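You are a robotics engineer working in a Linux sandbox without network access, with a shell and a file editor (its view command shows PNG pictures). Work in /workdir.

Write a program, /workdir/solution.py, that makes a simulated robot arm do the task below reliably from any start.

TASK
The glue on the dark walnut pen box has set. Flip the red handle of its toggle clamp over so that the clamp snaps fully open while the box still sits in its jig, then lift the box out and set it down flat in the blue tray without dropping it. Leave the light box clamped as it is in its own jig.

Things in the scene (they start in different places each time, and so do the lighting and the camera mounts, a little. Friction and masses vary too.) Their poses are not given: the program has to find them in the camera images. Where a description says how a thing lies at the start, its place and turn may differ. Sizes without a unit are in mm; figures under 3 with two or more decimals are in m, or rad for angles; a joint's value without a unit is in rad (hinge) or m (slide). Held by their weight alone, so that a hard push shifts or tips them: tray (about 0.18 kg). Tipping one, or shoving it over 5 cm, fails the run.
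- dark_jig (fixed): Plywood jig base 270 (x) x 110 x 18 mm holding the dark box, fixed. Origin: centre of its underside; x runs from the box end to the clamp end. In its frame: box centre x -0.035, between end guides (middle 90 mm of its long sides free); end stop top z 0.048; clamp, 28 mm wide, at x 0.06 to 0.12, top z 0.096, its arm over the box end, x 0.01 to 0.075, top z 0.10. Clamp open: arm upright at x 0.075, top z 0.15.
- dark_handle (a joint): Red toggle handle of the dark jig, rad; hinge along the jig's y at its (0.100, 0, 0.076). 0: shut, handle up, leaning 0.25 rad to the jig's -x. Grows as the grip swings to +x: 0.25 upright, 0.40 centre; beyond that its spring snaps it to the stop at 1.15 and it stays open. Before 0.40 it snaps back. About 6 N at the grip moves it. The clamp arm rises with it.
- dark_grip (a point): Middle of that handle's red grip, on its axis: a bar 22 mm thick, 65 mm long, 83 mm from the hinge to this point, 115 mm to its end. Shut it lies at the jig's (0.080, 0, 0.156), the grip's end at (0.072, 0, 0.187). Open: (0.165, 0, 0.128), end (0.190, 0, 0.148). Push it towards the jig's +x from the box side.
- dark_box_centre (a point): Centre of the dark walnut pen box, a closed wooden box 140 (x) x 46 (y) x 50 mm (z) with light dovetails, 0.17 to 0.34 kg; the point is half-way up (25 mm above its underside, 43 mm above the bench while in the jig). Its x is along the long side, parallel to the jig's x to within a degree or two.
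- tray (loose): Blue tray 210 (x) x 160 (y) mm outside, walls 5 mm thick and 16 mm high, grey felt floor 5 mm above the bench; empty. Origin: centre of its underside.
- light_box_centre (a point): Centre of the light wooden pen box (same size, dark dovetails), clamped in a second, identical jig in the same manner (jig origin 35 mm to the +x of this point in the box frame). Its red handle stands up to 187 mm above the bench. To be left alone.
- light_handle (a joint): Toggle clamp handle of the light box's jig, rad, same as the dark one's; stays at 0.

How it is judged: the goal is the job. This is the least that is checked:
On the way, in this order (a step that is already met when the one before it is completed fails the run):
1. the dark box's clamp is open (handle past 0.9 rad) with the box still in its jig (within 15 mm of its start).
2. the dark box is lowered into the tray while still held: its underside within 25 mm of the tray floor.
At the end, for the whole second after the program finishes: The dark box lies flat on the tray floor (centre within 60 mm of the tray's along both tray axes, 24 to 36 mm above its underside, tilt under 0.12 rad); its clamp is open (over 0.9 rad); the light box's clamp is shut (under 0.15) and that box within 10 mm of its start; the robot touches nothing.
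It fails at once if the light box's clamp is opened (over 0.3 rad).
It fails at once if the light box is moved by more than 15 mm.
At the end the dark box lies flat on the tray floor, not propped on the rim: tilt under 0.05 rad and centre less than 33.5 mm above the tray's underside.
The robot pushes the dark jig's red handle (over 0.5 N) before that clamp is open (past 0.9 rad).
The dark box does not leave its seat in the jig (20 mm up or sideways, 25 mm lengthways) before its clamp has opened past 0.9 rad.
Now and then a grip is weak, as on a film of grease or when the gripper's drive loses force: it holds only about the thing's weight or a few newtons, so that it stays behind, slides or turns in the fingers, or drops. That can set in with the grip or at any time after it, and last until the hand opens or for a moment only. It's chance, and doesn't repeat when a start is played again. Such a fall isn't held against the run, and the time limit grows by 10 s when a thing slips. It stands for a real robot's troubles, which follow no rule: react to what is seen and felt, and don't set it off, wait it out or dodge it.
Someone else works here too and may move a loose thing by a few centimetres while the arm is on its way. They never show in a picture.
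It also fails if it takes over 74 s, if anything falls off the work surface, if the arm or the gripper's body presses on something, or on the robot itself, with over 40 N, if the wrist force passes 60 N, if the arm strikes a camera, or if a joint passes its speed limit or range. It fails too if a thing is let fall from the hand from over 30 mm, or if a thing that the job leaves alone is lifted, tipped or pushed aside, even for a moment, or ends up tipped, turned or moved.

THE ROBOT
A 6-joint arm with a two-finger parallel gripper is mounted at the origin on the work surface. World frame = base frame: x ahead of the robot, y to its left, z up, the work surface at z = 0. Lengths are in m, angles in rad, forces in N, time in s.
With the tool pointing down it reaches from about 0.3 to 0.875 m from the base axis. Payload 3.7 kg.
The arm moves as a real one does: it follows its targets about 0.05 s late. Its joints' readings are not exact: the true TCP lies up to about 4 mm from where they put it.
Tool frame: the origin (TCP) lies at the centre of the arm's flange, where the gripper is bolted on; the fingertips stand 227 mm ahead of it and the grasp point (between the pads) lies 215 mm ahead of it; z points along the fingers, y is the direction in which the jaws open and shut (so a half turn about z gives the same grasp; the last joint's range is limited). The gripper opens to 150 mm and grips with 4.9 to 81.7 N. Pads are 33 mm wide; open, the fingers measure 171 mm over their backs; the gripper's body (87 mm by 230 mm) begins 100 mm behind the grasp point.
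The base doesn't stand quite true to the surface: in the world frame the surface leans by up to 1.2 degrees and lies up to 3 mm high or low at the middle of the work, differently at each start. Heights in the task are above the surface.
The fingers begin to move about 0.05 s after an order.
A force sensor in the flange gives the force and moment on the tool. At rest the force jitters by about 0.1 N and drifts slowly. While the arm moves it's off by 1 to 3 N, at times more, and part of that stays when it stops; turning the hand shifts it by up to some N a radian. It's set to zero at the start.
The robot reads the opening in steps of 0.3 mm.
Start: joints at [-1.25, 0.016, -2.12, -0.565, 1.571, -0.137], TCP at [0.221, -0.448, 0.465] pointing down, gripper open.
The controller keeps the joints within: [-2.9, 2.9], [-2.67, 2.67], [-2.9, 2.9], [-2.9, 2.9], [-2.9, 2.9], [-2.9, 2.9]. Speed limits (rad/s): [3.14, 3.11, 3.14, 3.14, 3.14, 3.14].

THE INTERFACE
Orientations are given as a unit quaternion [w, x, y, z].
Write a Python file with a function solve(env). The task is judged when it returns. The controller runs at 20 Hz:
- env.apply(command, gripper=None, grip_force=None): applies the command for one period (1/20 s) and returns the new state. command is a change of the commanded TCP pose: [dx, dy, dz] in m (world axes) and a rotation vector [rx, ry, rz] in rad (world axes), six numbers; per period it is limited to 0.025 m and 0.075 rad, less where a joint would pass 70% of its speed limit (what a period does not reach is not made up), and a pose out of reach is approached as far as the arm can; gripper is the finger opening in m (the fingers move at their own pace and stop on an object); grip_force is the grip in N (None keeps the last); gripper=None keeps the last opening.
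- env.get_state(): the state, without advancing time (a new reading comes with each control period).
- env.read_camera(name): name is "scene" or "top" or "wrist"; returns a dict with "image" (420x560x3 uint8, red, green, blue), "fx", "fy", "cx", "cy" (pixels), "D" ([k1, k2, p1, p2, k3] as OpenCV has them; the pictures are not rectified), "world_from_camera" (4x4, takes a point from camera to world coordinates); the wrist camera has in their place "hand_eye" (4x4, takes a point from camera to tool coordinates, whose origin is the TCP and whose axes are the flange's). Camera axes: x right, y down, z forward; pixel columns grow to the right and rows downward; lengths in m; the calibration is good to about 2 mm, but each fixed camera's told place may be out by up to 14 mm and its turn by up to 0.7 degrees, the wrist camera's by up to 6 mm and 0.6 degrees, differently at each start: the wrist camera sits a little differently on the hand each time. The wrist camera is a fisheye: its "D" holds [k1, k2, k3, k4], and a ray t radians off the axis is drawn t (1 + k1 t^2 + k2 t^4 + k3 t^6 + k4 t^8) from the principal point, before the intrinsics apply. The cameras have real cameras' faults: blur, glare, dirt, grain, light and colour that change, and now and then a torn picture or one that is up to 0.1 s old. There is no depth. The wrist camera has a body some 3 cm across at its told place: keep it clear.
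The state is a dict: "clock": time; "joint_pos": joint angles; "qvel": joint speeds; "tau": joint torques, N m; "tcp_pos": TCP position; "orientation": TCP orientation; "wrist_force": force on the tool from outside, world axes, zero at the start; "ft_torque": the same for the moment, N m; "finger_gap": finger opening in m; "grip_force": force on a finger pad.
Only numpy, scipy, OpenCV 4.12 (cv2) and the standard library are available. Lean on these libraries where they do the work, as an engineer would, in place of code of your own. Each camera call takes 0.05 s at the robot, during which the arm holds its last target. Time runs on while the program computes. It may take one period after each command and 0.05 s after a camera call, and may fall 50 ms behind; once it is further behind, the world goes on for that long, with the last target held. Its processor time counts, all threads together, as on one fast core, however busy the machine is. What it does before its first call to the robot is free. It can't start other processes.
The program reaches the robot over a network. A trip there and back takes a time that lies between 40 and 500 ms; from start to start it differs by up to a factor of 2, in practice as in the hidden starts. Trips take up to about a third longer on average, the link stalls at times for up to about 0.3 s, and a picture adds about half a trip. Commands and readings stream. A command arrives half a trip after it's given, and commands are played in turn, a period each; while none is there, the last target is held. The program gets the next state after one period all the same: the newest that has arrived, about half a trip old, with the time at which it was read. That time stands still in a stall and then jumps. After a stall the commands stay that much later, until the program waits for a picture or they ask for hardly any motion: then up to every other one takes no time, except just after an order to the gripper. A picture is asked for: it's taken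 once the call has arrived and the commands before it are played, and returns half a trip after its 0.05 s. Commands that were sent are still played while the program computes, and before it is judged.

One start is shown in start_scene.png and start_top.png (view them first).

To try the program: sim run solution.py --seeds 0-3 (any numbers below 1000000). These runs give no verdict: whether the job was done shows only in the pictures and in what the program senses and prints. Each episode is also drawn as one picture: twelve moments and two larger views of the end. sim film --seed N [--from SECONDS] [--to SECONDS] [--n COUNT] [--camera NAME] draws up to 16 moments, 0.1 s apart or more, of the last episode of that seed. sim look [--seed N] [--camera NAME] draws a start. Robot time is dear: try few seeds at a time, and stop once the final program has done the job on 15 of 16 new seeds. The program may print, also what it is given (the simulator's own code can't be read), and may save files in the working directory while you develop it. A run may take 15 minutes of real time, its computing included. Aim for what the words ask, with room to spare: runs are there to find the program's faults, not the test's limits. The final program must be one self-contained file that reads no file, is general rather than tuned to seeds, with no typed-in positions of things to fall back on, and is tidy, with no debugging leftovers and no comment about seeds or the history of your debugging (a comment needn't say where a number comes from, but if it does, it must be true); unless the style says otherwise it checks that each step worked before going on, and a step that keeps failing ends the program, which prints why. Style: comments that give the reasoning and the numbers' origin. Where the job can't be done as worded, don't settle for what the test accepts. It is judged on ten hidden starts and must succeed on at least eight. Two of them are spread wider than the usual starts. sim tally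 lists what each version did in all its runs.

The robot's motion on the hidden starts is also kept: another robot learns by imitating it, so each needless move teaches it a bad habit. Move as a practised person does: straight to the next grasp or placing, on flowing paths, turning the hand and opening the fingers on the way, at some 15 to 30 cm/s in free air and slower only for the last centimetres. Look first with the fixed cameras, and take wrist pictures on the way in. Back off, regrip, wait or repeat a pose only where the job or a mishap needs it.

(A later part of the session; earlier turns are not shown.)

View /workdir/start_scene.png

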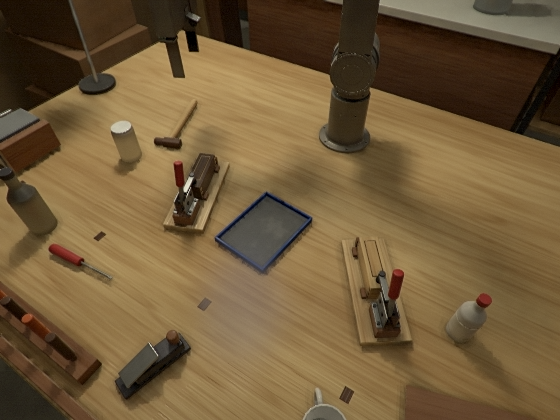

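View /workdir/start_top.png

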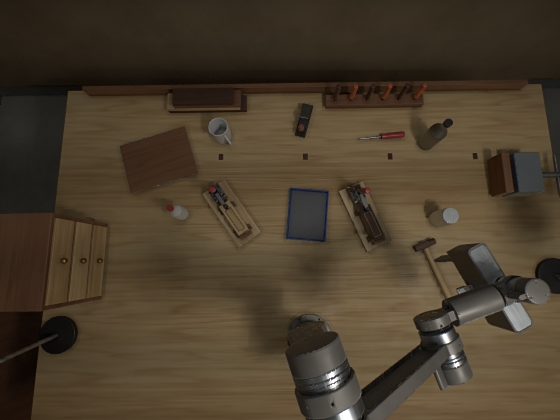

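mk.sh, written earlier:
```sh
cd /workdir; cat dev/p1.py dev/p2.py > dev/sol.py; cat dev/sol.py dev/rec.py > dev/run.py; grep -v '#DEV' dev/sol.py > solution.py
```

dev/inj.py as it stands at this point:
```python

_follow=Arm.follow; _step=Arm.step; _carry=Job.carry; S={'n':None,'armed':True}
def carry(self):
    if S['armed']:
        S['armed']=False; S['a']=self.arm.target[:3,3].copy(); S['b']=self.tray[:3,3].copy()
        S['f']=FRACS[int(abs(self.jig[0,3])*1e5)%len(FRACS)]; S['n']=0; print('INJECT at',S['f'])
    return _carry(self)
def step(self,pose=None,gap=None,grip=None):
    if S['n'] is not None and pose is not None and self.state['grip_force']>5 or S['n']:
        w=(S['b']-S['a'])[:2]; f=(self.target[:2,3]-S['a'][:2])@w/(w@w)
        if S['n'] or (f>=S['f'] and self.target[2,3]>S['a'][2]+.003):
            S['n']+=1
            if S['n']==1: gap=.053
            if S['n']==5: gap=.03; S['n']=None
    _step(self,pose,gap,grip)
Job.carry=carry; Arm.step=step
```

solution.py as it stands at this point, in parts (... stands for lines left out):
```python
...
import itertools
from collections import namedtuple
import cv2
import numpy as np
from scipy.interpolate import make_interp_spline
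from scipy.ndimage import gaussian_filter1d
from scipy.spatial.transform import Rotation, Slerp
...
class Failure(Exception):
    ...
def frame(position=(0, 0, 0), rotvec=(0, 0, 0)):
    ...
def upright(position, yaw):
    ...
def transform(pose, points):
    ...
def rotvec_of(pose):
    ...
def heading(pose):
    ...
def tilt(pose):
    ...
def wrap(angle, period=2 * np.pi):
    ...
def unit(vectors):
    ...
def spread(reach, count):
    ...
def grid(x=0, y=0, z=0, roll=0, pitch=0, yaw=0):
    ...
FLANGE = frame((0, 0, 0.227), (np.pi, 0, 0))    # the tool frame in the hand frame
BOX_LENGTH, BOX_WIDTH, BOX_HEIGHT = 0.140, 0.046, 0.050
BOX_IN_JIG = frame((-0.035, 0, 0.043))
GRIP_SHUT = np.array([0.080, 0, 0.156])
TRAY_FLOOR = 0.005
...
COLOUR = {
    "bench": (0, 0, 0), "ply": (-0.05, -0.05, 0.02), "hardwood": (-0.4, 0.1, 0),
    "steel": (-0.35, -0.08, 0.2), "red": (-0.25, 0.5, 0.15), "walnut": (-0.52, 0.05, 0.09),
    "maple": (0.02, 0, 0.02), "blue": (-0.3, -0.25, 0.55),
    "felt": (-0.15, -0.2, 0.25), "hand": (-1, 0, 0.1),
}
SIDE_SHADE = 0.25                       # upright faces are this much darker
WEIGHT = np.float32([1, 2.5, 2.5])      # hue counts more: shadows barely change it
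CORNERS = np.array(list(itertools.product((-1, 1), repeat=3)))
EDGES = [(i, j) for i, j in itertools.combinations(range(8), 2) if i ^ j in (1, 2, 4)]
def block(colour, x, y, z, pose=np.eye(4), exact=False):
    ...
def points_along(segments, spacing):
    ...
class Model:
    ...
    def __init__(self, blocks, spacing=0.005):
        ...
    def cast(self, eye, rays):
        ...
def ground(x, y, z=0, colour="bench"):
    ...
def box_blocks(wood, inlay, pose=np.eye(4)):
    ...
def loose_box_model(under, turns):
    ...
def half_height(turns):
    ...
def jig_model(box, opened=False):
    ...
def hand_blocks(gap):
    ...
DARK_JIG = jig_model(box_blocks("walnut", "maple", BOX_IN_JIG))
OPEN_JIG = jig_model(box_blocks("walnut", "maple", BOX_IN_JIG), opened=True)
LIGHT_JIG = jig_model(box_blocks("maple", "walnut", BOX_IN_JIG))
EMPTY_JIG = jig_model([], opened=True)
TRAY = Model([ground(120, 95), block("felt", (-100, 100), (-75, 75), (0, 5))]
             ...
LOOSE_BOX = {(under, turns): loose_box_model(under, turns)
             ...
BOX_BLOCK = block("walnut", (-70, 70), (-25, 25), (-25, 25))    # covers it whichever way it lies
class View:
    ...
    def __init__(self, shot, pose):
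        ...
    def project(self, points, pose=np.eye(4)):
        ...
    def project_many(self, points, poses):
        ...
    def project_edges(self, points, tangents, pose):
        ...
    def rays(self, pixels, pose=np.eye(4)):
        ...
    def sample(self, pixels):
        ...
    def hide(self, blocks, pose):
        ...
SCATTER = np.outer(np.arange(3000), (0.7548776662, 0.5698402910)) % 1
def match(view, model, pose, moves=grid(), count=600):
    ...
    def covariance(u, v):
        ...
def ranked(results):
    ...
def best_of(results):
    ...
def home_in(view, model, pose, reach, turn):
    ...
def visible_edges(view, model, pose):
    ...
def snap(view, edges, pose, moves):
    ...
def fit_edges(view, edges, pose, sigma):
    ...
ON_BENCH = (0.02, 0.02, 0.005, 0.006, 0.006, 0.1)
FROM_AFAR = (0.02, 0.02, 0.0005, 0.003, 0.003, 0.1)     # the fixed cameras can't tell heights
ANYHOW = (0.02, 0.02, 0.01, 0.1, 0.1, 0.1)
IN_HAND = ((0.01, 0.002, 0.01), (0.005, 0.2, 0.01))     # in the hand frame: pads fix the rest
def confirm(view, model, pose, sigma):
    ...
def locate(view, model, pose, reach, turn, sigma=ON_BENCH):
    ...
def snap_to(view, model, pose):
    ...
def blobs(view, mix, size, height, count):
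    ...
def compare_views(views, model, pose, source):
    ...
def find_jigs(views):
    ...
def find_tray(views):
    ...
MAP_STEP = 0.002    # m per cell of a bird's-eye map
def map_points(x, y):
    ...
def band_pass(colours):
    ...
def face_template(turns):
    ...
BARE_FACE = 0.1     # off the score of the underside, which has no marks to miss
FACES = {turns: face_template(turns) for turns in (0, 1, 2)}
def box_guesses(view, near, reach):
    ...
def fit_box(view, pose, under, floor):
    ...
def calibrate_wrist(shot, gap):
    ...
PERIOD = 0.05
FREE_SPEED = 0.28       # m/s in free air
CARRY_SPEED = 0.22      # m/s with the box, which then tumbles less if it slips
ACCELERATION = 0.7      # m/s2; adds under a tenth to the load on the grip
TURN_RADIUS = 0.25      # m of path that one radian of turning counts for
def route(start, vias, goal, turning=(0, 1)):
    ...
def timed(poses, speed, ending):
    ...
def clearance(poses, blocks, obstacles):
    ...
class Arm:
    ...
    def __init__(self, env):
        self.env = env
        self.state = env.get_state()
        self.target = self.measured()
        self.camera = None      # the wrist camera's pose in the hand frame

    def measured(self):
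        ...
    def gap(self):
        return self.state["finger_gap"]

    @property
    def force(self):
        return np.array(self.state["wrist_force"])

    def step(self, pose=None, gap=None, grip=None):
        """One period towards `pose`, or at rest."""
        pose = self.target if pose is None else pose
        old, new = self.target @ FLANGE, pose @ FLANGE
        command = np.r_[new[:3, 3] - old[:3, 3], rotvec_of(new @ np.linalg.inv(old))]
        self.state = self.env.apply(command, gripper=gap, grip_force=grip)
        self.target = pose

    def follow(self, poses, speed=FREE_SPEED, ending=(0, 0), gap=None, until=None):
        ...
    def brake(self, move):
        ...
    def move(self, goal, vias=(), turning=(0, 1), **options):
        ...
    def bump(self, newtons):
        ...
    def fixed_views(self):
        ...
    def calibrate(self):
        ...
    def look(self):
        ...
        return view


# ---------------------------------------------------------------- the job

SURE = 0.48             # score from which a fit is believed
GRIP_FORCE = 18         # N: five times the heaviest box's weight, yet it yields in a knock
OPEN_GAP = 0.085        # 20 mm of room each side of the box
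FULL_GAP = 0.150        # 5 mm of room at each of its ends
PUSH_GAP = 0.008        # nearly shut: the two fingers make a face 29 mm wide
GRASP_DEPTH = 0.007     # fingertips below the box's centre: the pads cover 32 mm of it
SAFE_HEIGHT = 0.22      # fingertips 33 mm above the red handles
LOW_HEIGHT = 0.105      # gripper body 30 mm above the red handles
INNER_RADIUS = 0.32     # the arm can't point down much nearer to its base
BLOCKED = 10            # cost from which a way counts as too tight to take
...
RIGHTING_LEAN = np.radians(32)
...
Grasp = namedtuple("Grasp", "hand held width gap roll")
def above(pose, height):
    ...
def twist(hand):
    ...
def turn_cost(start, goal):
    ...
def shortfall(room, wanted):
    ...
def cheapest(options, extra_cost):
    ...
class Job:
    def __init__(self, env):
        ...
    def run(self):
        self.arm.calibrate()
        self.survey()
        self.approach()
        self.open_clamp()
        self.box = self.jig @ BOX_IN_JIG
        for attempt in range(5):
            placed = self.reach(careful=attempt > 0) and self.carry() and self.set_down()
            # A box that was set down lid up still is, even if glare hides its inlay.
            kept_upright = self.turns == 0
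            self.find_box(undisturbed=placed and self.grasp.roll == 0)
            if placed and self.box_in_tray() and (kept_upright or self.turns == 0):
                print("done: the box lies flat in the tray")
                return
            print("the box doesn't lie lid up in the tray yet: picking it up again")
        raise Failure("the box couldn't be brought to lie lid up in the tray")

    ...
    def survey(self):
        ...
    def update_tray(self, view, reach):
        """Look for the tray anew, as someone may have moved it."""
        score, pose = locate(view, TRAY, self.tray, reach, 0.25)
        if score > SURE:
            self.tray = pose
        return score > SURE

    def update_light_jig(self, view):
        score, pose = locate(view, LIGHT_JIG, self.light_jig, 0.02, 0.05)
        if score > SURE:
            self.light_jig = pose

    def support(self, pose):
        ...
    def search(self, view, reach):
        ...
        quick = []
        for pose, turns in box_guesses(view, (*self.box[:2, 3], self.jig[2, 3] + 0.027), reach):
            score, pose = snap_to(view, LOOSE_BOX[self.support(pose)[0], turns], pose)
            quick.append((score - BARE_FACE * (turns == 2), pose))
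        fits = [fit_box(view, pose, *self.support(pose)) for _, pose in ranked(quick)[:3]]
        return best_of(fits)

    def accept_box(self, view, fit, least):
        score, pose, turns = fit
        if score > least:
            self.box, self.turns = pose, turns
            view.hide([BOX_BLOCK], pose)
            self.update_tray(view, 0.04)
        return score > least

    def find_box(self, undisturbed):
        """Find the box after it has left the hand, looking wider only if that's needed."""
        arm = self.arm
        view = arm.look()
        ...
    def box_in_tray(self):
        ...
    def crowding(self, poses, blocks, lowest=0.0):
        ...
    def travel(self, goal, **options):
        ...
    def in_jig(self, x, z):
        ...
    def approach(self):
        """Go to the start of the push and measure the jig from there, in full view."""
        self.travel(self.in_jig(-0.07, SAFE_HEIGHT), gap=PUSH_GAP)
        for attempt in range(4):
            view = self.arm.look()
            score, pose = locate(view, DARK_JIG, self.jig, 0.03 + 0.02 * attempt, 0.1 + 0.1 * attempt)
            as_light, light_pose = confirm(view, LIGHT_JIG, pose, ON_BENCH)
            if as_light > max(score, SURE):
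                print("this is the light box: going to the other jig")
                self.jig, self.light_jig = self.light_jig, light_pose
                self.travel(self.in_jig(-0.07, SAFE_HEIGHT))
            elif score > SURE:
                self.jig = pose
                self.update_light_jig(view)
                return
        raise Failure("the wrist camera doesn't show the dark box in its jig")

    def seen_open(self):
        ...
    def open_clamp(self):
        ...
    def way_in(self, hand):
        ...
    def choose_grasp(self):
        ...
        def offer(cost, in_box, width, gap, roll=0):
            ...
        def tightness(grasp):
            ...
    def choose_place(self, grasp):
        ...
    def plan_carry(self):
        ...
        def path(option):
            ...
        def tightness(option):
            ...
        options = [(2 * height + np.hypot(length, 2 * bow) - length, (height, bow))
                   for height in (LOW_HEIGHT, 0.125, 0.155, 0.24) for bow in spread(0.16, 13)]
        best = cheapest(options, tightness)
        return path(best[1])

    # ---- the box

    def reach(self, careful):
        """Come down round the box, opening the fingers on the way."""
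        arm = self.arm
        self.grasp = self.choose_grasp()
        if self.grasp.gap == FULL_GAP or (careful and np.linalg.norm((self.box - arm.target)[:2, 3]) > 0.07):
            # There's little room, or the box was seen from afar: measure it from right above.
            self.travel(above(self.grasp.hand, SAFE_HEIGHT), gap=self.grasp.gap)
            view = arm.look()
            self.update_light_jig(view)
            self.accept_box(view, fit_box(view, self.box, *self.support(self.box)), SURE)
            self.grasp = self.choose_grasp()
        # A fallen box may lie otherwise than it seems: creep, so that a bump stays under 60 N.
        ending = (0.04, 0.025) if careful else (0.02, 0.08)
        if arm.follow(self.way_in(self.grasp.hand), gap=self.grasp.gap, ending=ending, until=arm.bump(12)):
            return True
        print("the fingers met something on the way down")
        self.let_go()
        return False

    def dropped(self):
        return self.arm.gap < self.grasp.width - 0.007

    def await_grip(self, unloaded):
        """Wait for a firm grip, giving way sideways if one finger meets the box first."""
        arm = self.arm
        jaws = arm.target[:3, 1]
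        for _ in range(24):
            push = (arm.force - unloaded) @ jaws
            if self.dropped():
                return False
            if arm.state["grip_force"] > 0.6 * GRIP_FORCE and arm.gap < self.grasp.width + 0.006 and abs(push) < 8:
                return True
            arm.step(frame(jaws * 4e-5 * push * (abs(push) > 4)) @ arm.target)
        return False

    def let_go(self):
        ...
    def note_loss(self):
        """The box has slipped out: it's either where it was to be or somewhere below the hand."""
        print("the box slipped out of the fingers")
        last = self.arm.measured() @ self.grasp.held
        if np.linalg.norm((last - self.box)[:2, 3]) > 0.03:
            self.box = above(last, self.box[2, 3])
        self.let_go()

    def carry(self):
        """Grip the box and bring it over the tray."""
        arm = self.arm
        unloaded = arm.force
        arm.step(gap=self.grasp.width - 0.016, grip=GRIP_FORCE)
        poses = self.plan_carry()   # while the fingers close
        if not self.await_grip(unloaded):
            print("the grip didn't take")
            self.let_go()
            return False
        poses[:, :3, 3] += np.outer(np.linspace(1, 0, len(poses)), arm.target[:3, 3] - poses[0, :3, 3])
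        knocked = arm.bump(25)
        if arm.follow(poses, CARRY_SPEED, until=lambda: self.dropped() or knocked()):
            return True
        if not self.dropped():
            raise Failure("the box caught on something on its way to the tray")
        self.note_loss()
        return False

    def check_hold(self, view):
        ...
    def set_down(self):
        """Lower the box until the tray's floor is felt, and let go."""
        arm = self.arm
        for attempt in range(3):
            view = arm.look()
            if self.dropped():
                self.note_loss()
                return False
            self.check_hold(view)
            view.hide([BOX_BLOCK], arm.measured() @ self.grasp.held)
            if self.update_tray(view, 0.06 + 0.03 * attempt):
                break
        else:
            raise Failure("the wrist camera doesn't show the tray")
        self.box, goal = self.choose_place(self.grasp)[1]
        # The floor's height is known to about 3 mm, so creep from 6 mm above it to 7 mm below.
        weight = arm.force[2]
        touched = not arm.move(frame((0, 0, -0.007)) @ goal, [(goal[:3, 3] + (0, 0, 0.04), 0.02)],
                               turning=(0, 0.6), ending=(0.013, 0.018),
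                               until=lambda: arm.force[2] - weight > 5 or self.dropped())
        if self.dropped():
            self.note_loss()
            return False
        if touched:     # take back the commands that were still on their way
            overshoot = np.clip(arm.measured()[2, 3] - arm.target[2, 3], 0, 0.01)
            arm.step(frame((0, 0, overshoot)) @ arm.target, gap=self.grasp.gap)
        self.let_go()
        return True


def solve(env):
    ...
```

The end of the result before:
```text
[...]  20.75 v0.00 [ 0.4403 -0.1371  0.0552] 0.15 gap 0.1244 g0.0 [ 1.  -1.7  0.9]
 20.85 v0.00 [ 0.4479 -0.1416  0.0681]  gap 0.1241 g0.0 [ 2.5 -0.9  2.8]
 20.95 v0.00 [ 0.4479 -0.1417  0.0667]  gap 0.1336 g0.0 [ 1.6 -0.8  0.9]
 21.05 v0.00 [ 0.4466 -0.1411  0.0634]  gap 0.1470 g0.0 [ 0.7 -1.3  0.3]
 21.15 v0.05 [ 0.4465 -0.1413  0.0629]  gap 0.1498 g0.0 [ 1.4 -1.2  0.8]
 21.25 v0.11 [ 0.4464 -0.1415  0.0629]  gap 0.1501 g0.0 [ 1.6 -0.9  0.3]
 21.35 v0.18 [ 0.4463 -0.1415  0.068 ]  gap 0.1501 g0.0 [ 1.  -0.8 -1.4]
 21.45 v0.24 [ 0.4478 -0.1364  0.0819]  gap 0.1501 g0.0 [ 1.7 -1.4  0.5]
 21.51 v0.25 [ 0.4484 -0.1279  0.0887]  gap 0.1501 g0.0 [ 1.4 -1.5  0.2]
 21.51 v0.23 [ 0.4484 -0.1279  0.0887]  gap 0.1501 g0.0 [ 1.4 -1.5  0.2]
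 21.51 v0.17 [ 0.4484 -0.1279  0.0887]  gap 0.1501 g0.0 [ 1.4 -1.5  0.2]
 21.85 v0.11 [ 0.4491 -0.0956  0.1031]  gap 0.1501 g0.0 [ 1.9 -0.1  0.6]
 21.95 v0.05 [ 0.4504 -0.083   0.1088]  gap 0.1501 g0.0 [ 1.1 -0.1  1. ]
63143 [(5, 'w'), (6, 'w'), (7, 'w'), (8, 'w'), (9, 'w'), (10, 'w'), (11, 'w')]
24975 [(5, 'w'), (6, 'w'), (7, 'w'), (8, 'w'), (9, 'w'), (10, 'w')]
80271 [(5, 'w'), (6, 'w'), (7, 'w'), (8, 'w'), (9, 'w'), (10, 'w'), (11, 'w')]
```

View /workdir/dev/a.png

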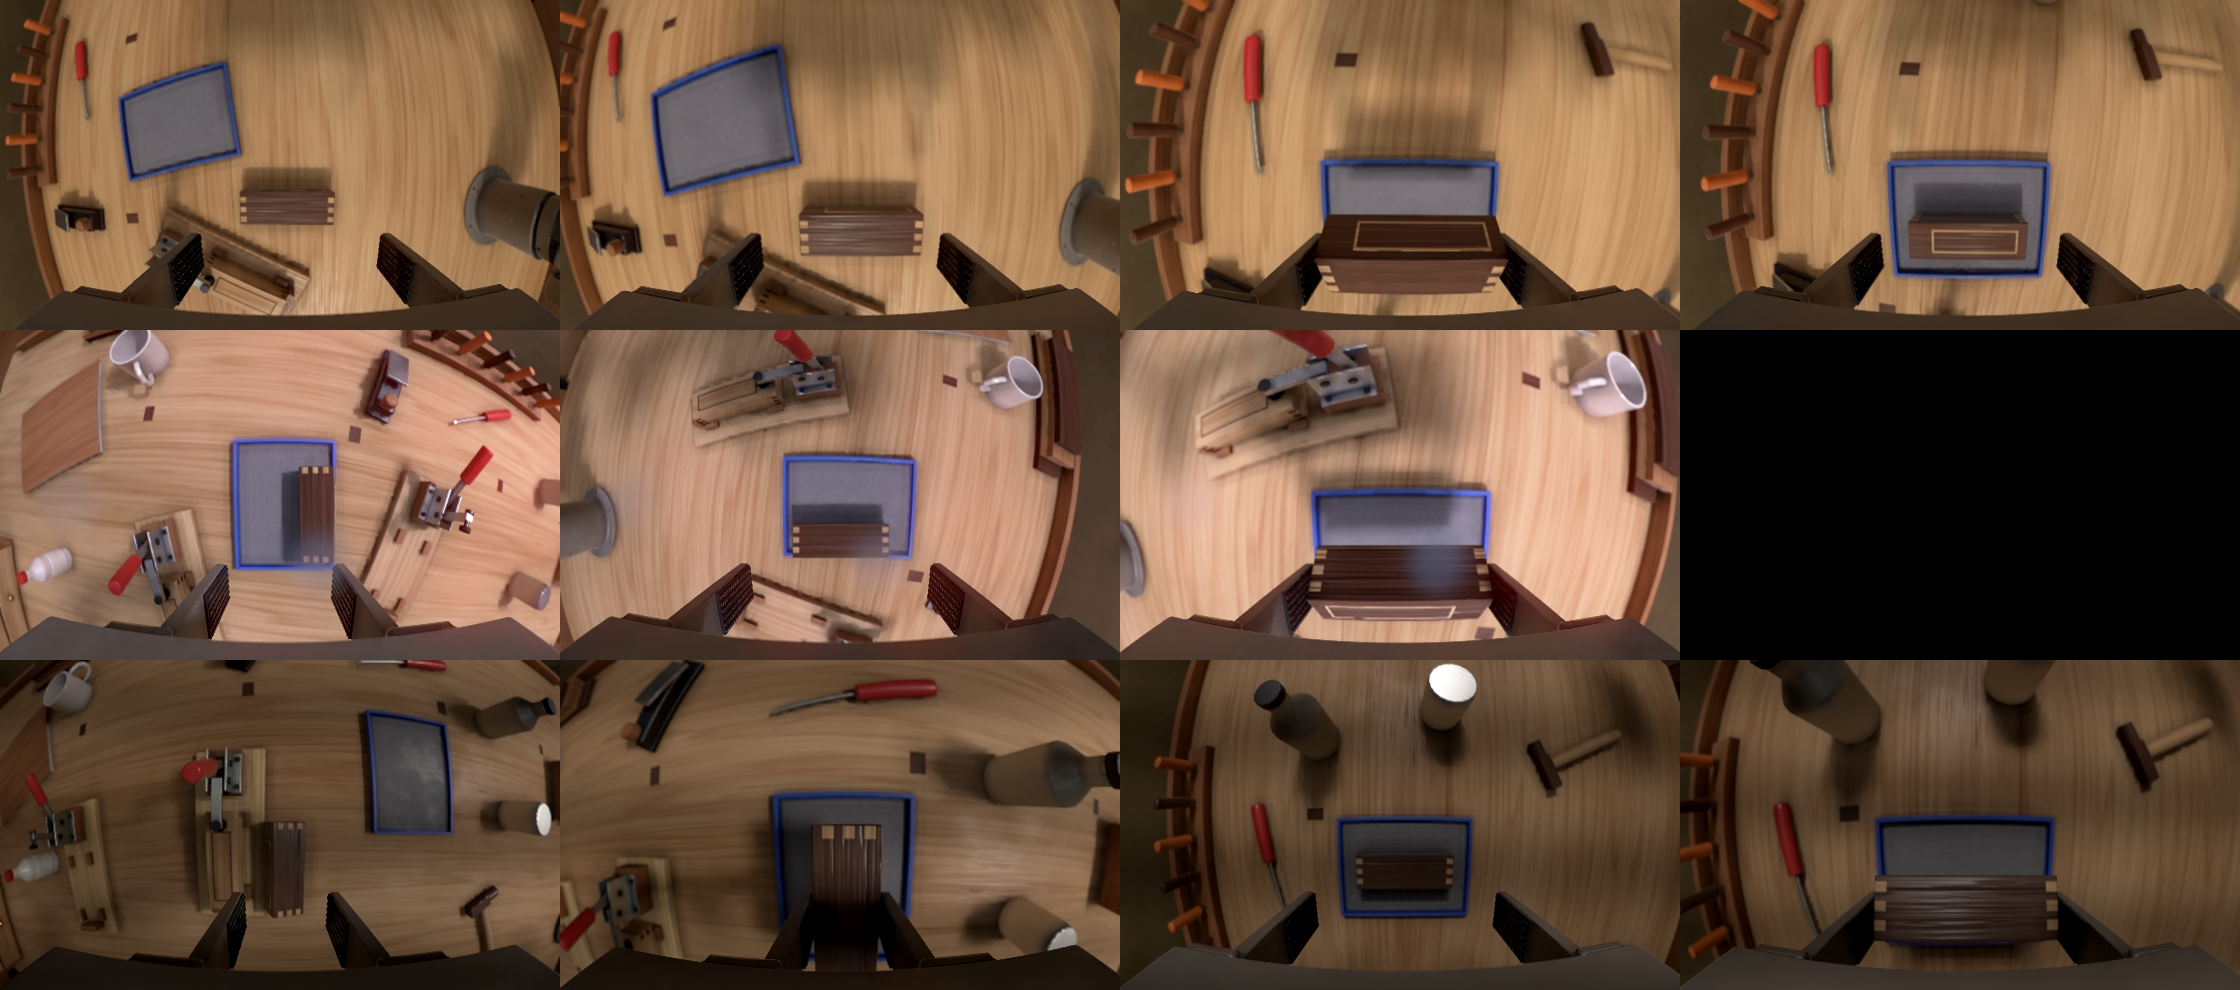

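```bash
cd /workdir; python3 - <<'E'
s=open('dev/p2.py').read()
def rep(a,b):
    global s
    assert a in s,a
    s=s.replace(a,b)
rep('''        knocked = arm.bump(25)
        if arm.follow(poses, CARRY_SPEED, until=lambda: self.dropped() or knocked()):
            return True
        if not self.dropped():
            raise Failure("the box caught on something on its way to the tray")
        self.note_loss()
        return False
''','''        knocked, seat = arm.bump(25), poses[0]

        def mishap():
            if self.dropped() or knocked():
                return True
            if self.weak() and arm.target[2, 3] < seat[2, 3] + 0.03:
                return True     # still straight above its seat, so it can simply go back
            if self.weak():
                arm.grip = FIRM_GRIP
            return False

        if arm.follow(poses, CARRY_SPEED, until=mishap):
            return True
        if self.dropped():
            self.note_loss()
        elif arm.target[2, 3] < seat[2, 3] + 0.05:
            print("the box isn't coming up properly: putting it back to grip it anew")
            self.lower(route(arm.target, [], seat), creep=0.05)
            self.let_go()
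        else:
            raise Failure("the box caught on something on its way to the tray")
        return False

    def lower(self, poses, creep):
        """Go down until the box is felt to land, creeping over the last `creep` of the way."""
        arm = self.arm
        start = arm.force[2]
        if not arm.follow(poses, ending=(creep, 0.018), until=lambda: arm.force[2] - start > 5 or self.dropped()):
            # The arm is stiff, about 10 N/mm: take back the commands that were still on their way.
            overshoot = np.clip(arm.measured()[2, 3] - arm.target[2, 3], 0, 0.01)
            arm.step(frame((0, 0, overshoot)) @ arm.target)
            print('touch',arm.measured()[2,3]-poses[-1,2,3]-.007)  #DEV
''')
a=s.index('        weight = arm.force[2]\n');b=s.index('        self.let_go()\n        return True')
s=s[:a]+'''        self.lower(route(arm.target, [(goal[:3, 3] + (0, 0, 0.04), 0.02)],
                         frame((0, 0, -0.007)) @ goal, (0, 0.6)), creep=0.013)
        if self.dropped():
            self.note_loss()
            return False
'''+s[b:]
rep('''    def await_grip''','''    def weak(self):
        return self.arm.state["grip_force"] < 0.6 * GRIP_FORCE

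    def await_grip''')
rep('if arm.state["grip_force"] > 0.6 * GRIP_FORCE and arm.gap','if not self.weak() and arm.gap')
rep("        arm.step(gap=self.grasp.width - 0.016, grip=GRIP_FORCE)\n","        arm.grip = GRIP_FORCE\n        arm.step(gap=self.grasp.width - 0.016)\n")
rep("def step(self, pose=None, gap=None, grip=None):","def step(self, pose=None, gap=None):")
rep("        self.state = self.env.apply(command, gripper=gap, grip_force=grip)\n","        self.state = self.env.apply(command, gripper=gap, grip_force=self.grip)\n        self.grip = None\n")
rep("        self.camera = None      # the wrist camera's pose in the hand frame\n","        self.camera = None      # the wrist camera's pose in the hand frame\n        self.grip = None        # a new grip force, sent with the next command\n")
rep("OPEN_GAP = 0.085 ","FIRM_GRIP = 50          # N, asked for when the grip is felt to fade\nOPEN_GAP = 0.085 ")
rep('''        for attempt in range(5):
            placed = self.reach(careful=attempt > 0) and''','''        for _ in range(5):
            placed = self.reach() and''')
rep('''    def reach(self, careful):
        """Come down round the box, opening the fingers on the way."""
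        arm = self.arm
''','''    def reach(self):
        """Come down round the box, opening the fingers on the way."""
        arm = self.arm
        fallen = np.linalg.norm((self.box - self.jig @ BOX_IN_JIG)[:3, 3]) > 0.008
''')
rep("(careful and np","(fallen and np");rep("if careful else","if fallen else")
rep('''        if score > SURE:
            turned''','''        if score > SURE + 0.12:
            turned''')
rep('''            self.box, self.turns = pose, turns
            view.hide([BOX_BLOCK], pose)
            self.update_tray(view, 0.04)
''','''            view.hide([BOX_BLOCK], pose)
            self.update_tray(view, 0.04)
            # With nothing next to it to lean on, any tilt is an error of the fit.
            props = np.vstack([transform(place, model.outline) for model, place in (
                (TRAY, self.tray), (EMPTY_JIG, self.jig), (LIGHT_JIG, self.light_jig))])
            free = clearance(pose[None], [BOX_BLOCK], props)[0] > 0.012
            self.box, self.turns = above(pose, pose[2, 3]) if free else pose, turns
''')
rep('''    def accept_box(self, view, fit, least):
''','''    def accept_box(self, view, fit, least):
        """Take over a fit of the box if it scores more than `least`."""
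''')
rep('''        for attempt in range(4):
            view = self.arm.look()
''','''        for attempt in range(5):
            if attempt > 1:     # glare or dirt may lie over the jig: see it from elsewhere
                self.travel(self.in_jig(-0.07, SAFE_HEIGHT) @ frame((0, 0.04 * (-1) ** attempt, 0)))
            view = self.arm.look()
''')
rep("0.03 + 0.02 * attempt, 0.1 + 0.1 * attempt","0.05 if attempt else 0.03, 0.25 if attempt else 0.1")
open('dev/p2.py','w').write(s)
E
sed -i 's/def step(self,pose=None,gap=None,grip=None)/def step(self,pose=None,gap=None)/; s/_step(self,pose,gap,grip)/_step(self,pose,gap)/' dev/inj.py
sh dev/mk.sh; python3 - <<'E'
import pickle,glob,numpy as np
for f in ['51143','41983','61835','54615','84665','39396','58376','37091']:
    log,_=pickle.load(open(f'/workdir/dev/log{f}.pkl','rb'))
    g=[s['grip_force'] for c,_,s in log if abs(s['finger_gap']-.046)<.001 and s['tcp_pos'][2]>.28 and s['grip_force']>0]
    print(f,round(min(g),1),end=' | ')
E
awk 'length>110' solution.py | wc -l; wc -l solution.py; sed -n '/^# -* motion/,$p' solution.py
```

```text
51143 24.9 | 41983 24.9 | 61835 17.9 | 54615 18.0 | 84665 18.0 | 39396 17.9 | 58376 18.0 | 37091 17.9 | 6
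1201 solution.py
# ---------------------------------------------------------------- motion

PERIOD = 0.05
FREE_SPEED = 0.28       # m/s in free air
CARRY_SPEED = 0.22      # m/s with the box, which then tumbles less if it slips
ACCELERATION = 0.7      # m/s2; adds under a tenth to the load on the grip
TURN_RADIUS = 0.25      # m of path that one radian of turning counts for


def route(start, vias, goal, turning=(0, 1)):
    """Closely spaced poses from start to goal, rounding the corners at the `vias`.

    Each via is (point, distance before and after it at which the rounding sets in). The hand
    turns over the share `turning` of the way.
    """
    corners = [start[:3, 3], *(np.asarray(point) for point, _ in vias), goal[:3, 3]]
    points, t = [corners[0]], np.linspace(0, 1, 20)[:, None]
    for i, (_, radius) in enumerate(vias, 1):
        corner = corners[i]
        legs = [points[-1] - corner, (corners[i + 1] - corner) / (1 if i == len(vias) else 2)]
        enter, leave = (corner + unit(leg) * min(radius, np.linalg.norm(leg)) for leg in legs)
        points += list((1 - t) ** 2 * enter + 2 * t * (1 - t) * corner + t ** 2 * leave)
    points = np.array([*points, corners[-1]])
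    along = np.r_[0, np.cumsum(np.linalg.norm(np.diff(points, axis=0), axis=1) + 1e-9)]
    share = np.linspace(0, 1, 200)
    poses = np.tile(np.eye(4), (len(share), 1, 1))
    poses[:, :3, 3] = make_interp_spline(along / along[-1], points, k=1)(share)
    u = np.clip((share - turning[0]) / (turning[1] - turning[0]), 0, 1)
    ends = Rotation.from_matrix([start[:3, :3], goal[:3, :3]])
    poses[:, :3, :3] = Slerp([0, 1], ends)(u * u * (3 - 2 * u)).as_matrix()
    return poses


def timed(poses, speed, ending):
    """The route as one pose per period, from rest to rest.

    `ending` is (distance, speed) for a slower last stretch.
    """
    turns = Rotation.from_matrix(poses[:, :3, :3])
    moves = np.diff(poses[:, :3, 3], axis=0)
    lengths = np.hypot(np.linalg.norm(moves, axis=1), TURN_RADIUS * (turns[1:] * turns[:-1].inv()).magnitude())
    along = np.r_[0, np.cumsum(lengths + 1e-9)]
    curvature = gaussian_filter1d(np.linalg.norm(np.diff(unit(moves), axis=0), axis=1), 3) / np.diff(along)[1:]
    limit = np.r_[0, np.minimum(speed, np.sqrt(ACCELERATION / (curvature + 1e-9))), 0]
    limit = np.where(along[-1] - along < ending[0], np.minimum(limit, ending[1]), limit)
    # The fastest speed at each point from which every other point's limit can still be kept.
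    speeds = np.sqrt((limit ** 2 + 2 * ACCELERATION * np.abs(along[:, None] - along)).min(1))
    times = np.r_[0, np.cumsum(2 * np.diff(along) / (speeds[1:] + speeds[:-1]))]
    ticks = np.linspace(0, times[-1], int(np.ceil(times[-1] / PERIOD)) + 1)[1:]
    reached = np.minimum(np.interp(ticks, times, along), along[-1])
    steps = np.tile(np.eye(4), (len(ticks), 1, 1))
    steps[:, :3, 3] = make_interp_spline(along, poses[:, :3, 3], k=1)(reached)
    steps[:, :3, :3] = Slerp(along, turns)(reached).as_matrix()
    return steps


def clearance(poses, blocks, obstacles):
    """The distance from the obstacle points to the blocks, at each of the blocks' `poses`."""
    least = np.inf
    obstacles, poses = np.float32(obstacles), np.float32(poses)
    for b in blocks:
        placed = poses @ np.float32(b["pose"])
        local = (obstacles - placed[:, None, :3, 3]) @ placed[:, :3, :3]
        outside = np.maximum(np.abs(local) - np.float32(b["half"]), 0)
        least = np.minimum(least, np.sqrt(np.einsum("pnc,pnc->pn", outside, outside).min(1)))
    return least


class Arm:
    """The robot, in terms of the hand frame."""

    def __init__(self, env):
        self.env = env
        self.state = env.get_state()
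        self.target = self.measured()
        self.camera = None      # the wrist camera's pose in the hand frame
        self.grip = None        # a new grip force, sent with the next command

    def measured(self):
        turn = Rotation.from_quat(np.roll(self.state["orientation"], -1))
        return frame(self.state["tcp_pos"], turn.as_rotvec()) @ np.linalg.inv(FLANGE)

    @property
    def gap(self):
        return self.state["finger_gap"]

    @property
    def force(self):
        return np.array(self.state["wrist_force"])

    def step(self, pose=None, gap=None):
        """One period towards `pose`, or at rest."""
        pose = self.target if pose is None else pose
        old, new = self.target @ FLANGE, pose @ FLANGE
        command = np.r_[new[:3, 3] - old[:3, 3], rotvec_of(new @ np.linalg.inv(old))]
        self.state = self.env.apply(command, gripper=gap, grip_force=self.grip)
        self.grip = None
        self.target = pose

    def follow(self, poses, speed=FREE_SPEED, ending=(0, 0), gap=None, until=None):
        """Move along a route. Returns False if `until()` cut the move short."""
        for pose in timed(poses, speed, ending):
            clock, move = self.state["clock"], pose[:3, 3] - self.target[:3, 3]
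            self.step(pose, gap)
            gap = None
            if until is None:
                continue
            # While the link stalls nothing can be felt, so don't press on near the end.
            near = np.linalg.norm(poses[-1, :3, 3] - pose[:3, 3]) < ending[0]
            for _ in range(8):
                if not near or self.state["clock"] > clock:
                    break
                self.step()
            if until():
                self.brake(move)
                return False
        return True

    def brake(self, move):
        """Come to rest from `move` per period, losing 0.1 m/s each period."""
        while np.linalg.norm(move) > 0.005:
            move = move - 0.005 * unit(move)
            self.step(frame(move) @ self.target)

    def move(self, goal, vias=(), turning=(0, 1), **options):
        return self.follow(route(self.target, vias, goal, turning), **options)

    def bump(self, newtons):
        """A test for the wrist force having changed by more than `newtons` from now."""
        start = self.force
        return lambda: np.linalg.norm(self.force - start) > newtons

    def fixed_views(self):
        shots = [self.env.read_camera(name) for name in ("scene", "top")]
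        return [View(shot, shot["world_from_camera"]) for shot in shots]

    def calibrate(self):
        for _ in range(2):
            shot = self.env.read_camera("wrist")
            self.camera = calibrate_wrist(shot, self.gap)
            if self.camera is not None:
                return
        print("the fingers don't show in the wrist picture: using the camera's told mount")
        self.camera = FLANGE @ np.array(shot["hand_eye"])

    def look(self):
        """A wrist view, with the fingers and the gripper's body masked out."""
        self.step()     # the arm lags its target by a period
        shot = self.env.read_camera("wrist")
        self.state = self.env.get_state()
        hand = self.measured()
        if np.linalg.norm(hand[:3, 3] - self.target[:3, 3]) > 0.006:
            self.target = hand      # the controller cut a command short
        view = View(shot, hand @ self.camera)
        # The body tapers; this slab has its outline as the camera sees it.
        view.hide(hand_blocks(self.gap)[:2] + [block("hand", (-40, 16), (-130, 130), (110, 115))], hand)
        return view


# ---------------------------------------------------------------- the job

SURE = 0.48             # score from which a fit is believed
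GRIP_FORCE = 18         # N: five times the heaviest box's weight, yet it yields in a knock
FIRM_GRIP = 50          # N, asked for when the grip is felt to fade
OPEN_GAP = 0.085        # 20 mm of room each side of the box
FULL_GAP = 0.150        # 5 mm of room at each of its ends
PUSH_GAP = 0.008        # nearly shut: the two fingers make a face 29 mm wide
GRASP_DEPTH = 0.007     # fingertips below the box's centre: the pads cover 32 mm of it
SAFE_HEIGHT = 0.22      # fingertips 33 mm above the red handles
LOW_HEIGHT = 0.105      # gripper body 30 mm above the red handles
INNER_RADIUS = 0.32     # the arm can't point down much nearer to its base
BLOCKED = 10            # cost from which a way counts as too tight to take
# A box on its side is gripped with the hand leaning this far towards its lid, and set down
# leaning as far the other way. That leaves it 26 degrees from lid up, well past its balance
# at 43, so it settles flat, and keeps the gripper's body higher than a full quarter turn.
RIGHTING_LEAN = np.radians(32)

# hand: its pose; held: the box in the hand frame; width: the box between the pads;
# gap: the opening on the way in; roll: quarter turns (-1, 0, 1) to take off the box.
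Grasp = namedtuple("Grasp", "hand held width gap roll")


def above(pose, height):
    return upright((*pose[:2, 3], height), heading(pose))


def twist(hand):
    """The hand's turn from pointing away from the base, which the last joint has to supply."""
    return wrap(heading(hand) - np.arctan2(hand[1, 3], hand[0, 3]))


def turn_cost(start, goal):
    """Cost of turning the hand, which must stay within the last joint's 2.9 rad."""
    turn = abs(twist(goal) - twist(start))
    return 0.1 * turn + BLOCKED * (abs(twist(goal)) > 2.4 or turn > 2.9)


def shortfall(room, wanted):
    """Cost of having less room than wanted along a way: a millimetre counts as 3 cm of detour.

    The mean is in it so that a tight start, which no way avoids, doesn't excuse the rest.
    """
    costs = 30 * np.maximum(wanted - room, 0) + BLOCKED * (room < wanted / 4)
    return costs.max() + costs.mean()


def cheapest(options, extra_cost):
    """The (cost, option) with the least total, working out the extra cost only where it matters."""
    best = (np.inf, None)
    for cost, option in sorted(options, key=lambda item: item[0]):
        if cost >= best[0]:
            break
        best = min(best, (cost + extra_cost(option), option), key=lambda item: item[0])
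    return best


class Job:
    def __init__(self, env):
        self.arm = Arm(env)
        self.jig = self.light_jig = self.tray = None
        self.box = None     # where the box was last known to be
        self.turns = 0      # its quarter turns from lid up
        self.grasp = None

    def run(self):
        self.arm.calibrate()
        self.survey()
        self.approach()
        self.open_clamp()
        self.box = self.jig @ BOX_IN_JIG
        for _ in range(5):
            placed = self.reach() and self.carry() and self.set_down()
            # A box that was set down lid up still is, even if glare hides its inlay.
            kept_upright = self.turns == 0
            self.find_box(undisturbed=placed and self.grasp.roll == 0)
            if placed and self.box_in_tray() and (kept_upright or self.turns == 0):
                print("done: the box lies flat in the tray")
                return
            print("the box doesn't lie lid up in the tray yet: picking it up again")
        raise Failure("the box couldn't be brought to lie lid up in the tray")

    # ---- finding things

    def survey(self):
        for _ in range(3):
            views = self.arm.fixed_views()
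            scores, poses = zip(*find_jigs(views), find_tray(views))
            if min(scores) > 0.4:   # below SURE, as one of the two views may be spoilt
                self.jig, self.light_jig, self.tray = poses
                return
        raise Failure("the fixed cameras don't show both jigs and the tray")

    def update_tray(self, view, reach):
        """Look for the tray anew, as someone may have moved it."""
        score, pose = locate(view, TRAY, self.tray, reach, 0.25)
        if score > SURE:
            self.tray = pose
        return score > SURE

    def update_light_jig(self, view):
        score, pose = locate(view, LIGHT_JIG, self.light_jig, 0.02, 0.05)
        if score > SURE:
            self.light_jig = pose

    def support(self, pose):
        """What a box at this place would lie on, and the height of that."""
        x, y, _ = np.linalg.solve(self.tray, pose)[:3, 3]
        if abs(x) < 0.105 and abs(y) < 0.08:
            return "felt", self.tray[2, 3] + TRAY_FLOOR
        x, y, _ = np.linalg.solve(self.jig, pose)[:3, 3]
        if abs(x) < 0.135 and abs(y) < 0.055:
            return "bench", self.jig[2, 3] + 0.018
        return "bench", (self.jig[2, 3] + self.tray[2, 3]) / 2

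    def search(self, view, reach):
        """The best fit of the loose box round its last place; the light box is blanked out."""
        view.hide([BOX_BLOCK], self.light_jig @ BOX_IN_JIG)
        quick = []
        for pose, turns in box_guesses(view, (*self.box[:2, 3], self.jig[2, 3] + 0.027), reach):
            score, pose = snap_to(view, LOOSE_BOX[self.support(pose)[0], turns], pose)
            quick.append((score - BARE_FACE * (turns == 2), pose))
        fits = [fit_box(view, pose, *self.support(pose)) for _, pose in ranked(quick)[:3]]
        return best_of(fits)

    def accept_box(self, view, fit, least):
        """Take over a fit of the box if it scores more than `least`."""
        score, pose, turns = fit
        if score > least:
            view.hide([BOX_BLOCK], pose)
            self.update_tray(view, 0.04)
            # With nothing next to it to lean on, any tilt is an error of the fit.
            props = np.vstack([transform(place, model.outline) for model, place in (
                (TRAY, self.tray), (EMPTY_JIG, self.jig), (LIGHT_JIG, self.light_jig))])
            free = clearance(pose[None], [BOX_BLOCK], props)[0] > 0.012
            self.box, self.turns = above(pose, pose[2, 3]) if free else pose, turns
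        return score > least

    def find_box(self, undisturbed):
        """Find the box after it has left the hand, looking wider only if that's needed."""
        arm = self.arm
        view = arm.look()
        model = LOOSE_BOX[self.support(self.box)[0], self.turns]
        fit = (*snap_to(view, model, self.box), self.turns)
        if self.accept_box(view, fit, SURE if undisturbed else SURE + 0.2):
            return
        if self.accept_box(view, self.search(view, 0.12), SURE + 0.12):
            return
        # From above and a little behind, the fingers hide none of it; a jig might, so if
        # that fails look from either side.
        overhead = upright((*self.box[:2, 3], SAFE_HEIGHT), heading(arm.target))
        for x, y in ((-0.05, 0), (-0.05, 0.09), (-0.05, -0.09)):
            self.travel(overhead @ frame((x, y, 0)))
            view = arm.look()
            self.update_light_jig(view)
            if self.accept_box(view, self.search(view, 0.28), SURE):
                return
        raise Failure("the box can't be found")

    def box_in_tray(self):
        """Whether all of the box is within the walls, where nothing can prop it up."""
        corners = transform(np.linalg.solve(self.tray, self.box), CORNERS * (0.07, 0.023, 0.025))
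        return bool((np.abs(corners[:, :2]) < (0.098, 0.073)).all())
< truncated lines 325-326 >
...lear

    def crowding(self, poses, blocks, lowest=0.0):
        """The cost of passing near the parts of the jigs above the height `lowest`.

        The light jig gets the wider berth: it must not be touched and is less well known.
        """
        cost = 0
        for model, pose, wanted in ((EMPTY_JIG, self.jig, 0.015), (LIGHT_JIG, self.light_jig, 0.028)):
            points = transform(pose, model.outline[model.outline[:, 2] > lowest])
            cost += shortfall(clearance(poses, blocks, points), wanted)
        return cost

    def travel(self, goal, **options):
        """Move the empty hand to `goal` above everything, going round the base."""
        start, end = self.arm.target[:3, 3], goal[:3, 3]
        low = start[2] < SAFE_HEIGHT - 0.02
        vias = [((*start[:2], end[2]), 0.04)] if low else []
        way = (end - start)[:2]
        share = np.clip(-start[:2] @ way / (way @ way + 1e-9), 0, 1)
        nearest = start[:2] + share * way
        if 0.15 < share < 0.85 and np.linalg.norm(nearest) < INNER_RADIUS:
            vias.append(((*(unit(nearest) * (INNER_RADIUS + 0.03)), end[2]), 0.2))
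        self.arm.move(goal, vias, turning=(0.4 * low, 1), **options)

    # ---- the clamp

    def in_jig(self, x, z):
        return upright(transform(self.jig, (x, 0, z)), heading(self.jig))

    def approach(self):
        """Go to the start of the push and measure the jig from there, in full view."""
        self.travel(self.in_jig(-0.07, SAFE_HEIGHT), gap=PUSH_GAP)
        for attempt in range(5):
            if attempt > 1:     # glare or dirt may lie over the jig: see it from elsewhere
                self.travel(self.in_jig(-0.07, SAFE_HEIGHT) @ frame((0, 0.04 * (-1) ** attempt, 0)))
            view = self.arm.look()
            score, pose = locate(view, DARK_JIG, self.jig, 0.05 if attempt else 0.03, 0.25 if attempt else 0.1)
            as_light, light_pose = confirm(view, LIGHT_JIG, pose, ON_BENCH)
            if as_light > max(score, SURE):
                print("this is the light box: going to the other jig")
                self.jig, self.light_jig = self.light_jig, light_pose
                self.travel(self.in_jig(-0.07, SAFE_HEIGHT))
            elif score > SURE:
                self.jig = pose
                self.update_light_jig(view)
                return
        raise Failure("the wrist camera doesn't show the dark box in its jig")

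    def seen_open(self):
        view = self.arm.look()
        opened, shut = (match(view, model, self.jig, count=1500)[0] for model in (OPEN_JIG, DARK_JIG))
        return opened > max(shut + 0.1, 0.4)

    def open_clamp(self):
        """Push the handle over its centre with the edge of the fingers.

        At a height of 166 mm they overlap the handle by 21 mm and pass 16 mm above the rising
        clamp arm. They meet the handle at x = 45 mm and have it at its centre at 86 mm; at
        108 mm it's at about 0.6 rad, and the spring has taken over.
        """
        arm = self.arm
        for attempt, (end, height) in enumerate(((0.108, 0.166), (0.120, 0.162), (0.130, 0.160))):
            if attempt:
                print("the clamp hasn't opened: pushing again")
                self.approach()
            behind = self.in_jig(0, height)[:3, 3]
            arm.move(self.in_jig(end, height), [(behind, 0.05)], ending=(end - 0.038, 0.09), until=arm.bump(30))
            if any(self.seen_open() for _ in range(3)):     # a single picture may be spoilt
                return
        raise Failure("the clamp won't open")

    # ---- planning

    def way_in(self, hand):
        """The route to a grasp: back over the upright clamp arm if need be, then straight down."""
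        start = self.arm.target[:3, 3]
        if np.linalg.norm(hand[:2, 3] - start[:2]) > 0.02:
            via = ((*hand[:2, 3], max(start[2] + 0.008, hand[2, 3] + 0.06)), 0.09)
        else:
            via = (hand[:3, 3] + (0, 0, 0.045), 0.01)
        return route(self.arm.target, [via], hand, (0, 0.55))

    def choose_grasp(self):
        """Across the box's middle; by its ends if it has rolled over or that is too tight."""
        box = self.box if tilt(self.box) > 0.08 else above(self.box, self.box[2, 3])
        unrighted = 1.0 * (self.turns != 0)     # the cost of leaving that to a further grasp
        options = []

        def offer(cost, in_box, width, gap, roll=0):
            grasp = Grasp(box @ in_box, np.linalg.inv(in_box), width, gap, roll)
            options.append((cost + turn_cost(self.arm.target, grasp.hand), grasp))

        for yaw, depth in itertools.product((0, np.pi), (GRASP_DEPTH, -0.003)):
            shallow = 10 * (GRASP_DEPTH - depth)
            for x, gap in itertools.product((0, -0.02, 0.02), (OPEN_GAP, 0.066)):
                offer(unrighted + shallow + 5 * abs(x) + 3 * (OPEN_GAP - gap),
                      upright((x, 0, -depth), yaw), 2 * half_height(self.turns + 1), gap)
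            ends = upright((0, 0, 0.002 - depth), yaw + np.pi / 2)
            for lean in (0, -0.3, 0.3):
                offer(unrighted + shallow + 0.4 + abs(lean), frame(rotvec=(lean, 0, 0)) @ ends, BOX_LENGTH, FULL_GAP)
            for roll in {0: (), 2: (-1, 1)}.get(self.turns, (self.turns,)):
                offer(shallow, frame(rotvec=(roll * RIGHTING_LEAN, 0, 0)) @ ends, BOX_LENGTH, FULL_GAP, roll)

        def tightness(grasp):
            poses, blocks = self.way_in(grasp.hand)[::-16], hand_blocks(grasp.gap)
            walls = clearance(poses[:3], blocks, transform(self.tray, TRAY.outline))
            return self.crowding(poses, blocks) + shortfall(walls, 0.005) + self.choose_place(grasp)[0]

        cost, grasp = cheapest(options, tightness)
        if cost >= BLOCKED:
            raise Failure("the box lies where the gripper can't get at it")
        return grasp

    def choose_place(self, grasp):
        """(cost, (box, hand)) for the release: mid-tray, unless the gripper would crowd a jig."""
        roll = -2 * RIGHTING_LEAN * grasp.roll
        height = half_height(self.turns) * np.cos(roll) + half_height(self.turns + 1) * abs(np.sin(roll))
        middle = upright(transform(self.tray, (0, 0, TRAY_FLOOR + height)), heading(self.tray))
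        options = []
        for flip, y, turn in itertools.product((0, np.pi), (0, -0.012, 0.012, -0.024, 0.024), (0, -0.2, 0.2)):
            box = middle @ upright((0, y, 0), flip + turn)
            hand = box @ frame(rotvec=(roll, 0, 0)) @ np.linalg.inv(grasp.held)
            options.append((2 * abs(y) + 0.5 * abs(turn) + turn_cost(grasp.hand, hand), (box, hand)))
        return cheapest(options, lambda place: self.crowding(place[1][None], hand_blocks(grasp.gap)))

    def plan_carry(self):
        """The route up and over the tray, as low and as straight as the jigs allow."""
        floor, start = max(self.jig[2, 3], self.tray[2, 3]), self.arm.target[:3, 3]
        goal = above(self.choose_place(self.grasp)[1][1], floor + LOW_HEIGHT)
        way = (goal[:3, 3] - start)[:2]
        length, across = np.linalg.norm(way), unit(way)[::-1] * (-1, 1)
        load = hand_blocks(self.grasp.width)[:3] + [{**BOX_BLOCK, "pose": self.grasp.held}]

        def path(option):
            height, bow = option
            z = max(floor + height, start[2] + 0.06)
            vias = [((*start[:2], z), z - start[2] - 0.03)]     # 30 mm straight up clears the end stop
            if abs(bow) > 0.01:
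                vias.append(((*(start[:2] + way / 2 + bow * across), z), 0.2))
            if z > goal[2, 3] + 0.03:
                vias.append(((*goal[:2, 3], z), 0.06))
            return route(self.arm.target, vias, goal, (min(0.6, 0.06 / (length + 0.07)), 0.95))

        def tightness(option):
            poses = path(option)[::7]
            radii = np.linalg.norm(poses[:, :2, 3], axis=1)
            return (self.crowding(poses, load, lowest=0.055)
                    + shortfall(radii, min(INNER_RADIUS, radii[0], radii[-1])))

        # Should the box slip, a fall from low down is gentler: height costs twice its length.
        options = [(2 * height + np.hypot(length, 2 * bow) - length, (height, bow))
                   for height in (LOW_HEIGHT, 0.125, 0.155, 0.24) for bow in spread(0.16, 13)]
        best = cheapest(options, tightness)
        return path(best[1])

    # ---- the box

    def reach(self):
        """Come down round the box, opening the fingers on the way."""
        arm = self.arm
        fallen = np.linalg.norm((self.box - self.jig @ BOX_IN_JIG)[:3, 3]) > 0.008
        self.grasp = self.choose_grasp()
        if self.grasp.gap == FULL_GAP or (fallen and np.linalg.norm((self.box - arm.target)[:2, 3]) > 0.07):
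            # There's little room, or the box was seen from afar: measure it from right above.
            self.travel(above(self.grasp.hand, SAFE_HEIGHT), gap=self.grasp.gap)
            view = arm.look()
            self.update_light_jig(view)
            self.accept_box(view, fit_box(view, self.box, *self.support(self.box)), SURE)
            self.grasp = self.choose_grasp()
        # A fallen box may lie otherwise than it seems: creep, so that a bump stays under 60 N.
        ending = (0.04, 0.025) if fallen else (0.02, 0.08)
        if arm.follow(self.way_in(self.grasp.hand), gap=self.grasp.gap, ending=ending, until=arm.bump(12)):
            return True
        print("the fingers met something on the way down")
        self.let_go()
        return False

    def dropped(self):
        return self.arm.gap < self.grasp.width - 0.007

    def weak(self):
        return self.arm.state["grip_force"] < 0.6 * GRIP_FORCE

    def await_grip(self, unloaded):
        """Wait for a firm grip, giving way sideways if one finger meets the box first."""
        arm = self.arm
        jaws = arm.target[:3, 1]
        for _ in range(24):
            push = (arm.force - unloaded) @ jaws
            if self.dropped():
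                return False
            if not self.weak() and arm.gap < self.grasp.width + 0.006 and abs(push) < 8:
                return True
            arm.step(frame(jaws * 4e-5 * push * (abs(push) > 4)) @ arm.target)
        return False

    def let_go(self):
        """Open the fingers and, once they're off the box, rise to where it can be seen."""
        arm = self.arm
        arm.step(gap=self.grasp.gap)
        for _ in range(15):
            if arm.gap > self.grasp.width + 0.007:
                break
            arm.step()
        arm.move(above(arm.target, max(arm.target[2, 3], self.box[2, 3] + 0.1)), turning=(0.4, 1))

    def note_loss(self):
        """The box has slipped out: it's either where it was to be or somewhere below the hand."""
        print("the box slipped out of the fingers")
        last = self.arm.measured() @ self.grasp.held
        if np.linalg.norm((last - self.box)[:2, 3]) > 0.03:
            self.box = above(last, self.box[2, 3])
        self.let_go()

    def carry(self):
        """Grip the box and bring it over the tray."""
        arm = self.arm
        unloaded = arm.force
        arm.grip = GRIP_FORCE
        arm.step(gap=self.grasp.width - 0.016)
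        poses = self.plan_carry()   # while the fingers close
        if not self.await_grip(unloaded):
            print("the grip didn't take")
            self.let_go()
            return False
        poses[:, :3, 3] += np.outer(np.linspace(1, 0, len(poses)), arm.target[:3, 3] - poses[0, :3, 3])
        knocked, seat = arm.bump(25), poses[0]

        def mishap():
            if self.dropped() or knocked():
                return True
            if self.weak() and arm.target[2, 3] < seat[2, 3] + 0.03:
                return True     # still straight above its seat, so it can simply go back
            if self.weak():
                arm.grip = FIRM_GRIP
            return False

        if arm.follow(poses, CARRY_SPEED, until=mishap):
            return True
        if self.dropped():
            self.note_loss()
        elif arm.target[2, 3] < seat[2, 3] + 0.05:
            print("the box isn't coming up properly: putting it back to grip it anew")
            self.lower(route(arm.target, [], seat), creep=0.05)
            self.let_go()
        else:
            raise Failure("the box caught on something on its way to the tray")
        return False

    def lower(self, poses, creep):
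        """Go down until the box is felt to land, creeping over the last `creep` of the way."""
        arm = self.arm
        start = arm.force[2]
        if not arm.follow(poses, ending=(creep, 0.018), until=lambda: arm.force[2] - start > 5 or self.dropped()):
            # The arm is stiff, about 10 N/mm: take back the commands that were still on their way.
            overshoot = np.clip(arm.measured()[2, 3] - arm.target[2, 3], 0, 0.01)
            arm.step(frame((0, 0, overshoot)) @ arm.target)

    def check_hold(self, view):
        """Measure where the box sits in the fingers: it may have slid or turned."""
        held, model = self.grasp.held, LOOSE_BOX["felt", self.turns]
        expected, axes = self.arm.measured() @ held, frame(rotvec=rotvec_of(held))
        slips = axes.T @ grid(x=spread(0.012, 3), z=np.linspace(-0.03, 0, 7), pitch=spread(0.6, 13)) @ axes
        sigma = (np.array(IN_HAND) @ np.abs(axes[:3, :3])).ravel()
        score, pose = best_of(confirm(view, model, guess, sigma)
                              for guess in (expected, match(view, model, expected, slips)[1]))
        change = np.linalg.solve(expected, pose)
        if score > SURE + 0.12:
            turned = tilt(change) > 0.08    # its tilt is only measured to about 0.05 rad
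            self.grasp = self.grasp._replace(held=held @ (change if turned else frame(change[:3, 3])))
            if turned or np.linalg.norm(change[:3, 3]) > 0.006:
                print("the box has shifted in the fingers: allowing for that")

    def set_down(self):
        """Lower the box until the tray's floor is felt, and let go."""
        arm = self.arm
        for attempt in range(3):
            view = arm.look()
            if self.dropped():
                self.note_loss()
                return False
            self.check_hold(view)
            view.hide([BOX_BLOCK], arm.measured() @ self.grasp.held)
            if self.update_tray(view, 0.06 + 0.03 * attempt):
                break
        else:
            raise Failure("the wrist camera doesn't show the tray")
        self.box, goal = self.choose_place(self.grasp)[1]
        # The floor's height is known to about 3 mm, so creep from 6 mm above it to 7 mm below.
        self.lower(route(arm.target, [(goal[:3, 3] + (0, 0, 0.04), 0.02)],
                         frame((0, 0, -0.007)) @ goal, (0, 0.6)), creep=0.013)
        if self.dropped():
            self.note_loss()
            return False
        self.let_go()
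        return True


def solve(env):
    try:
        Job(env).run()
    except Failure as reason:
        print("giving up:", reason)
```

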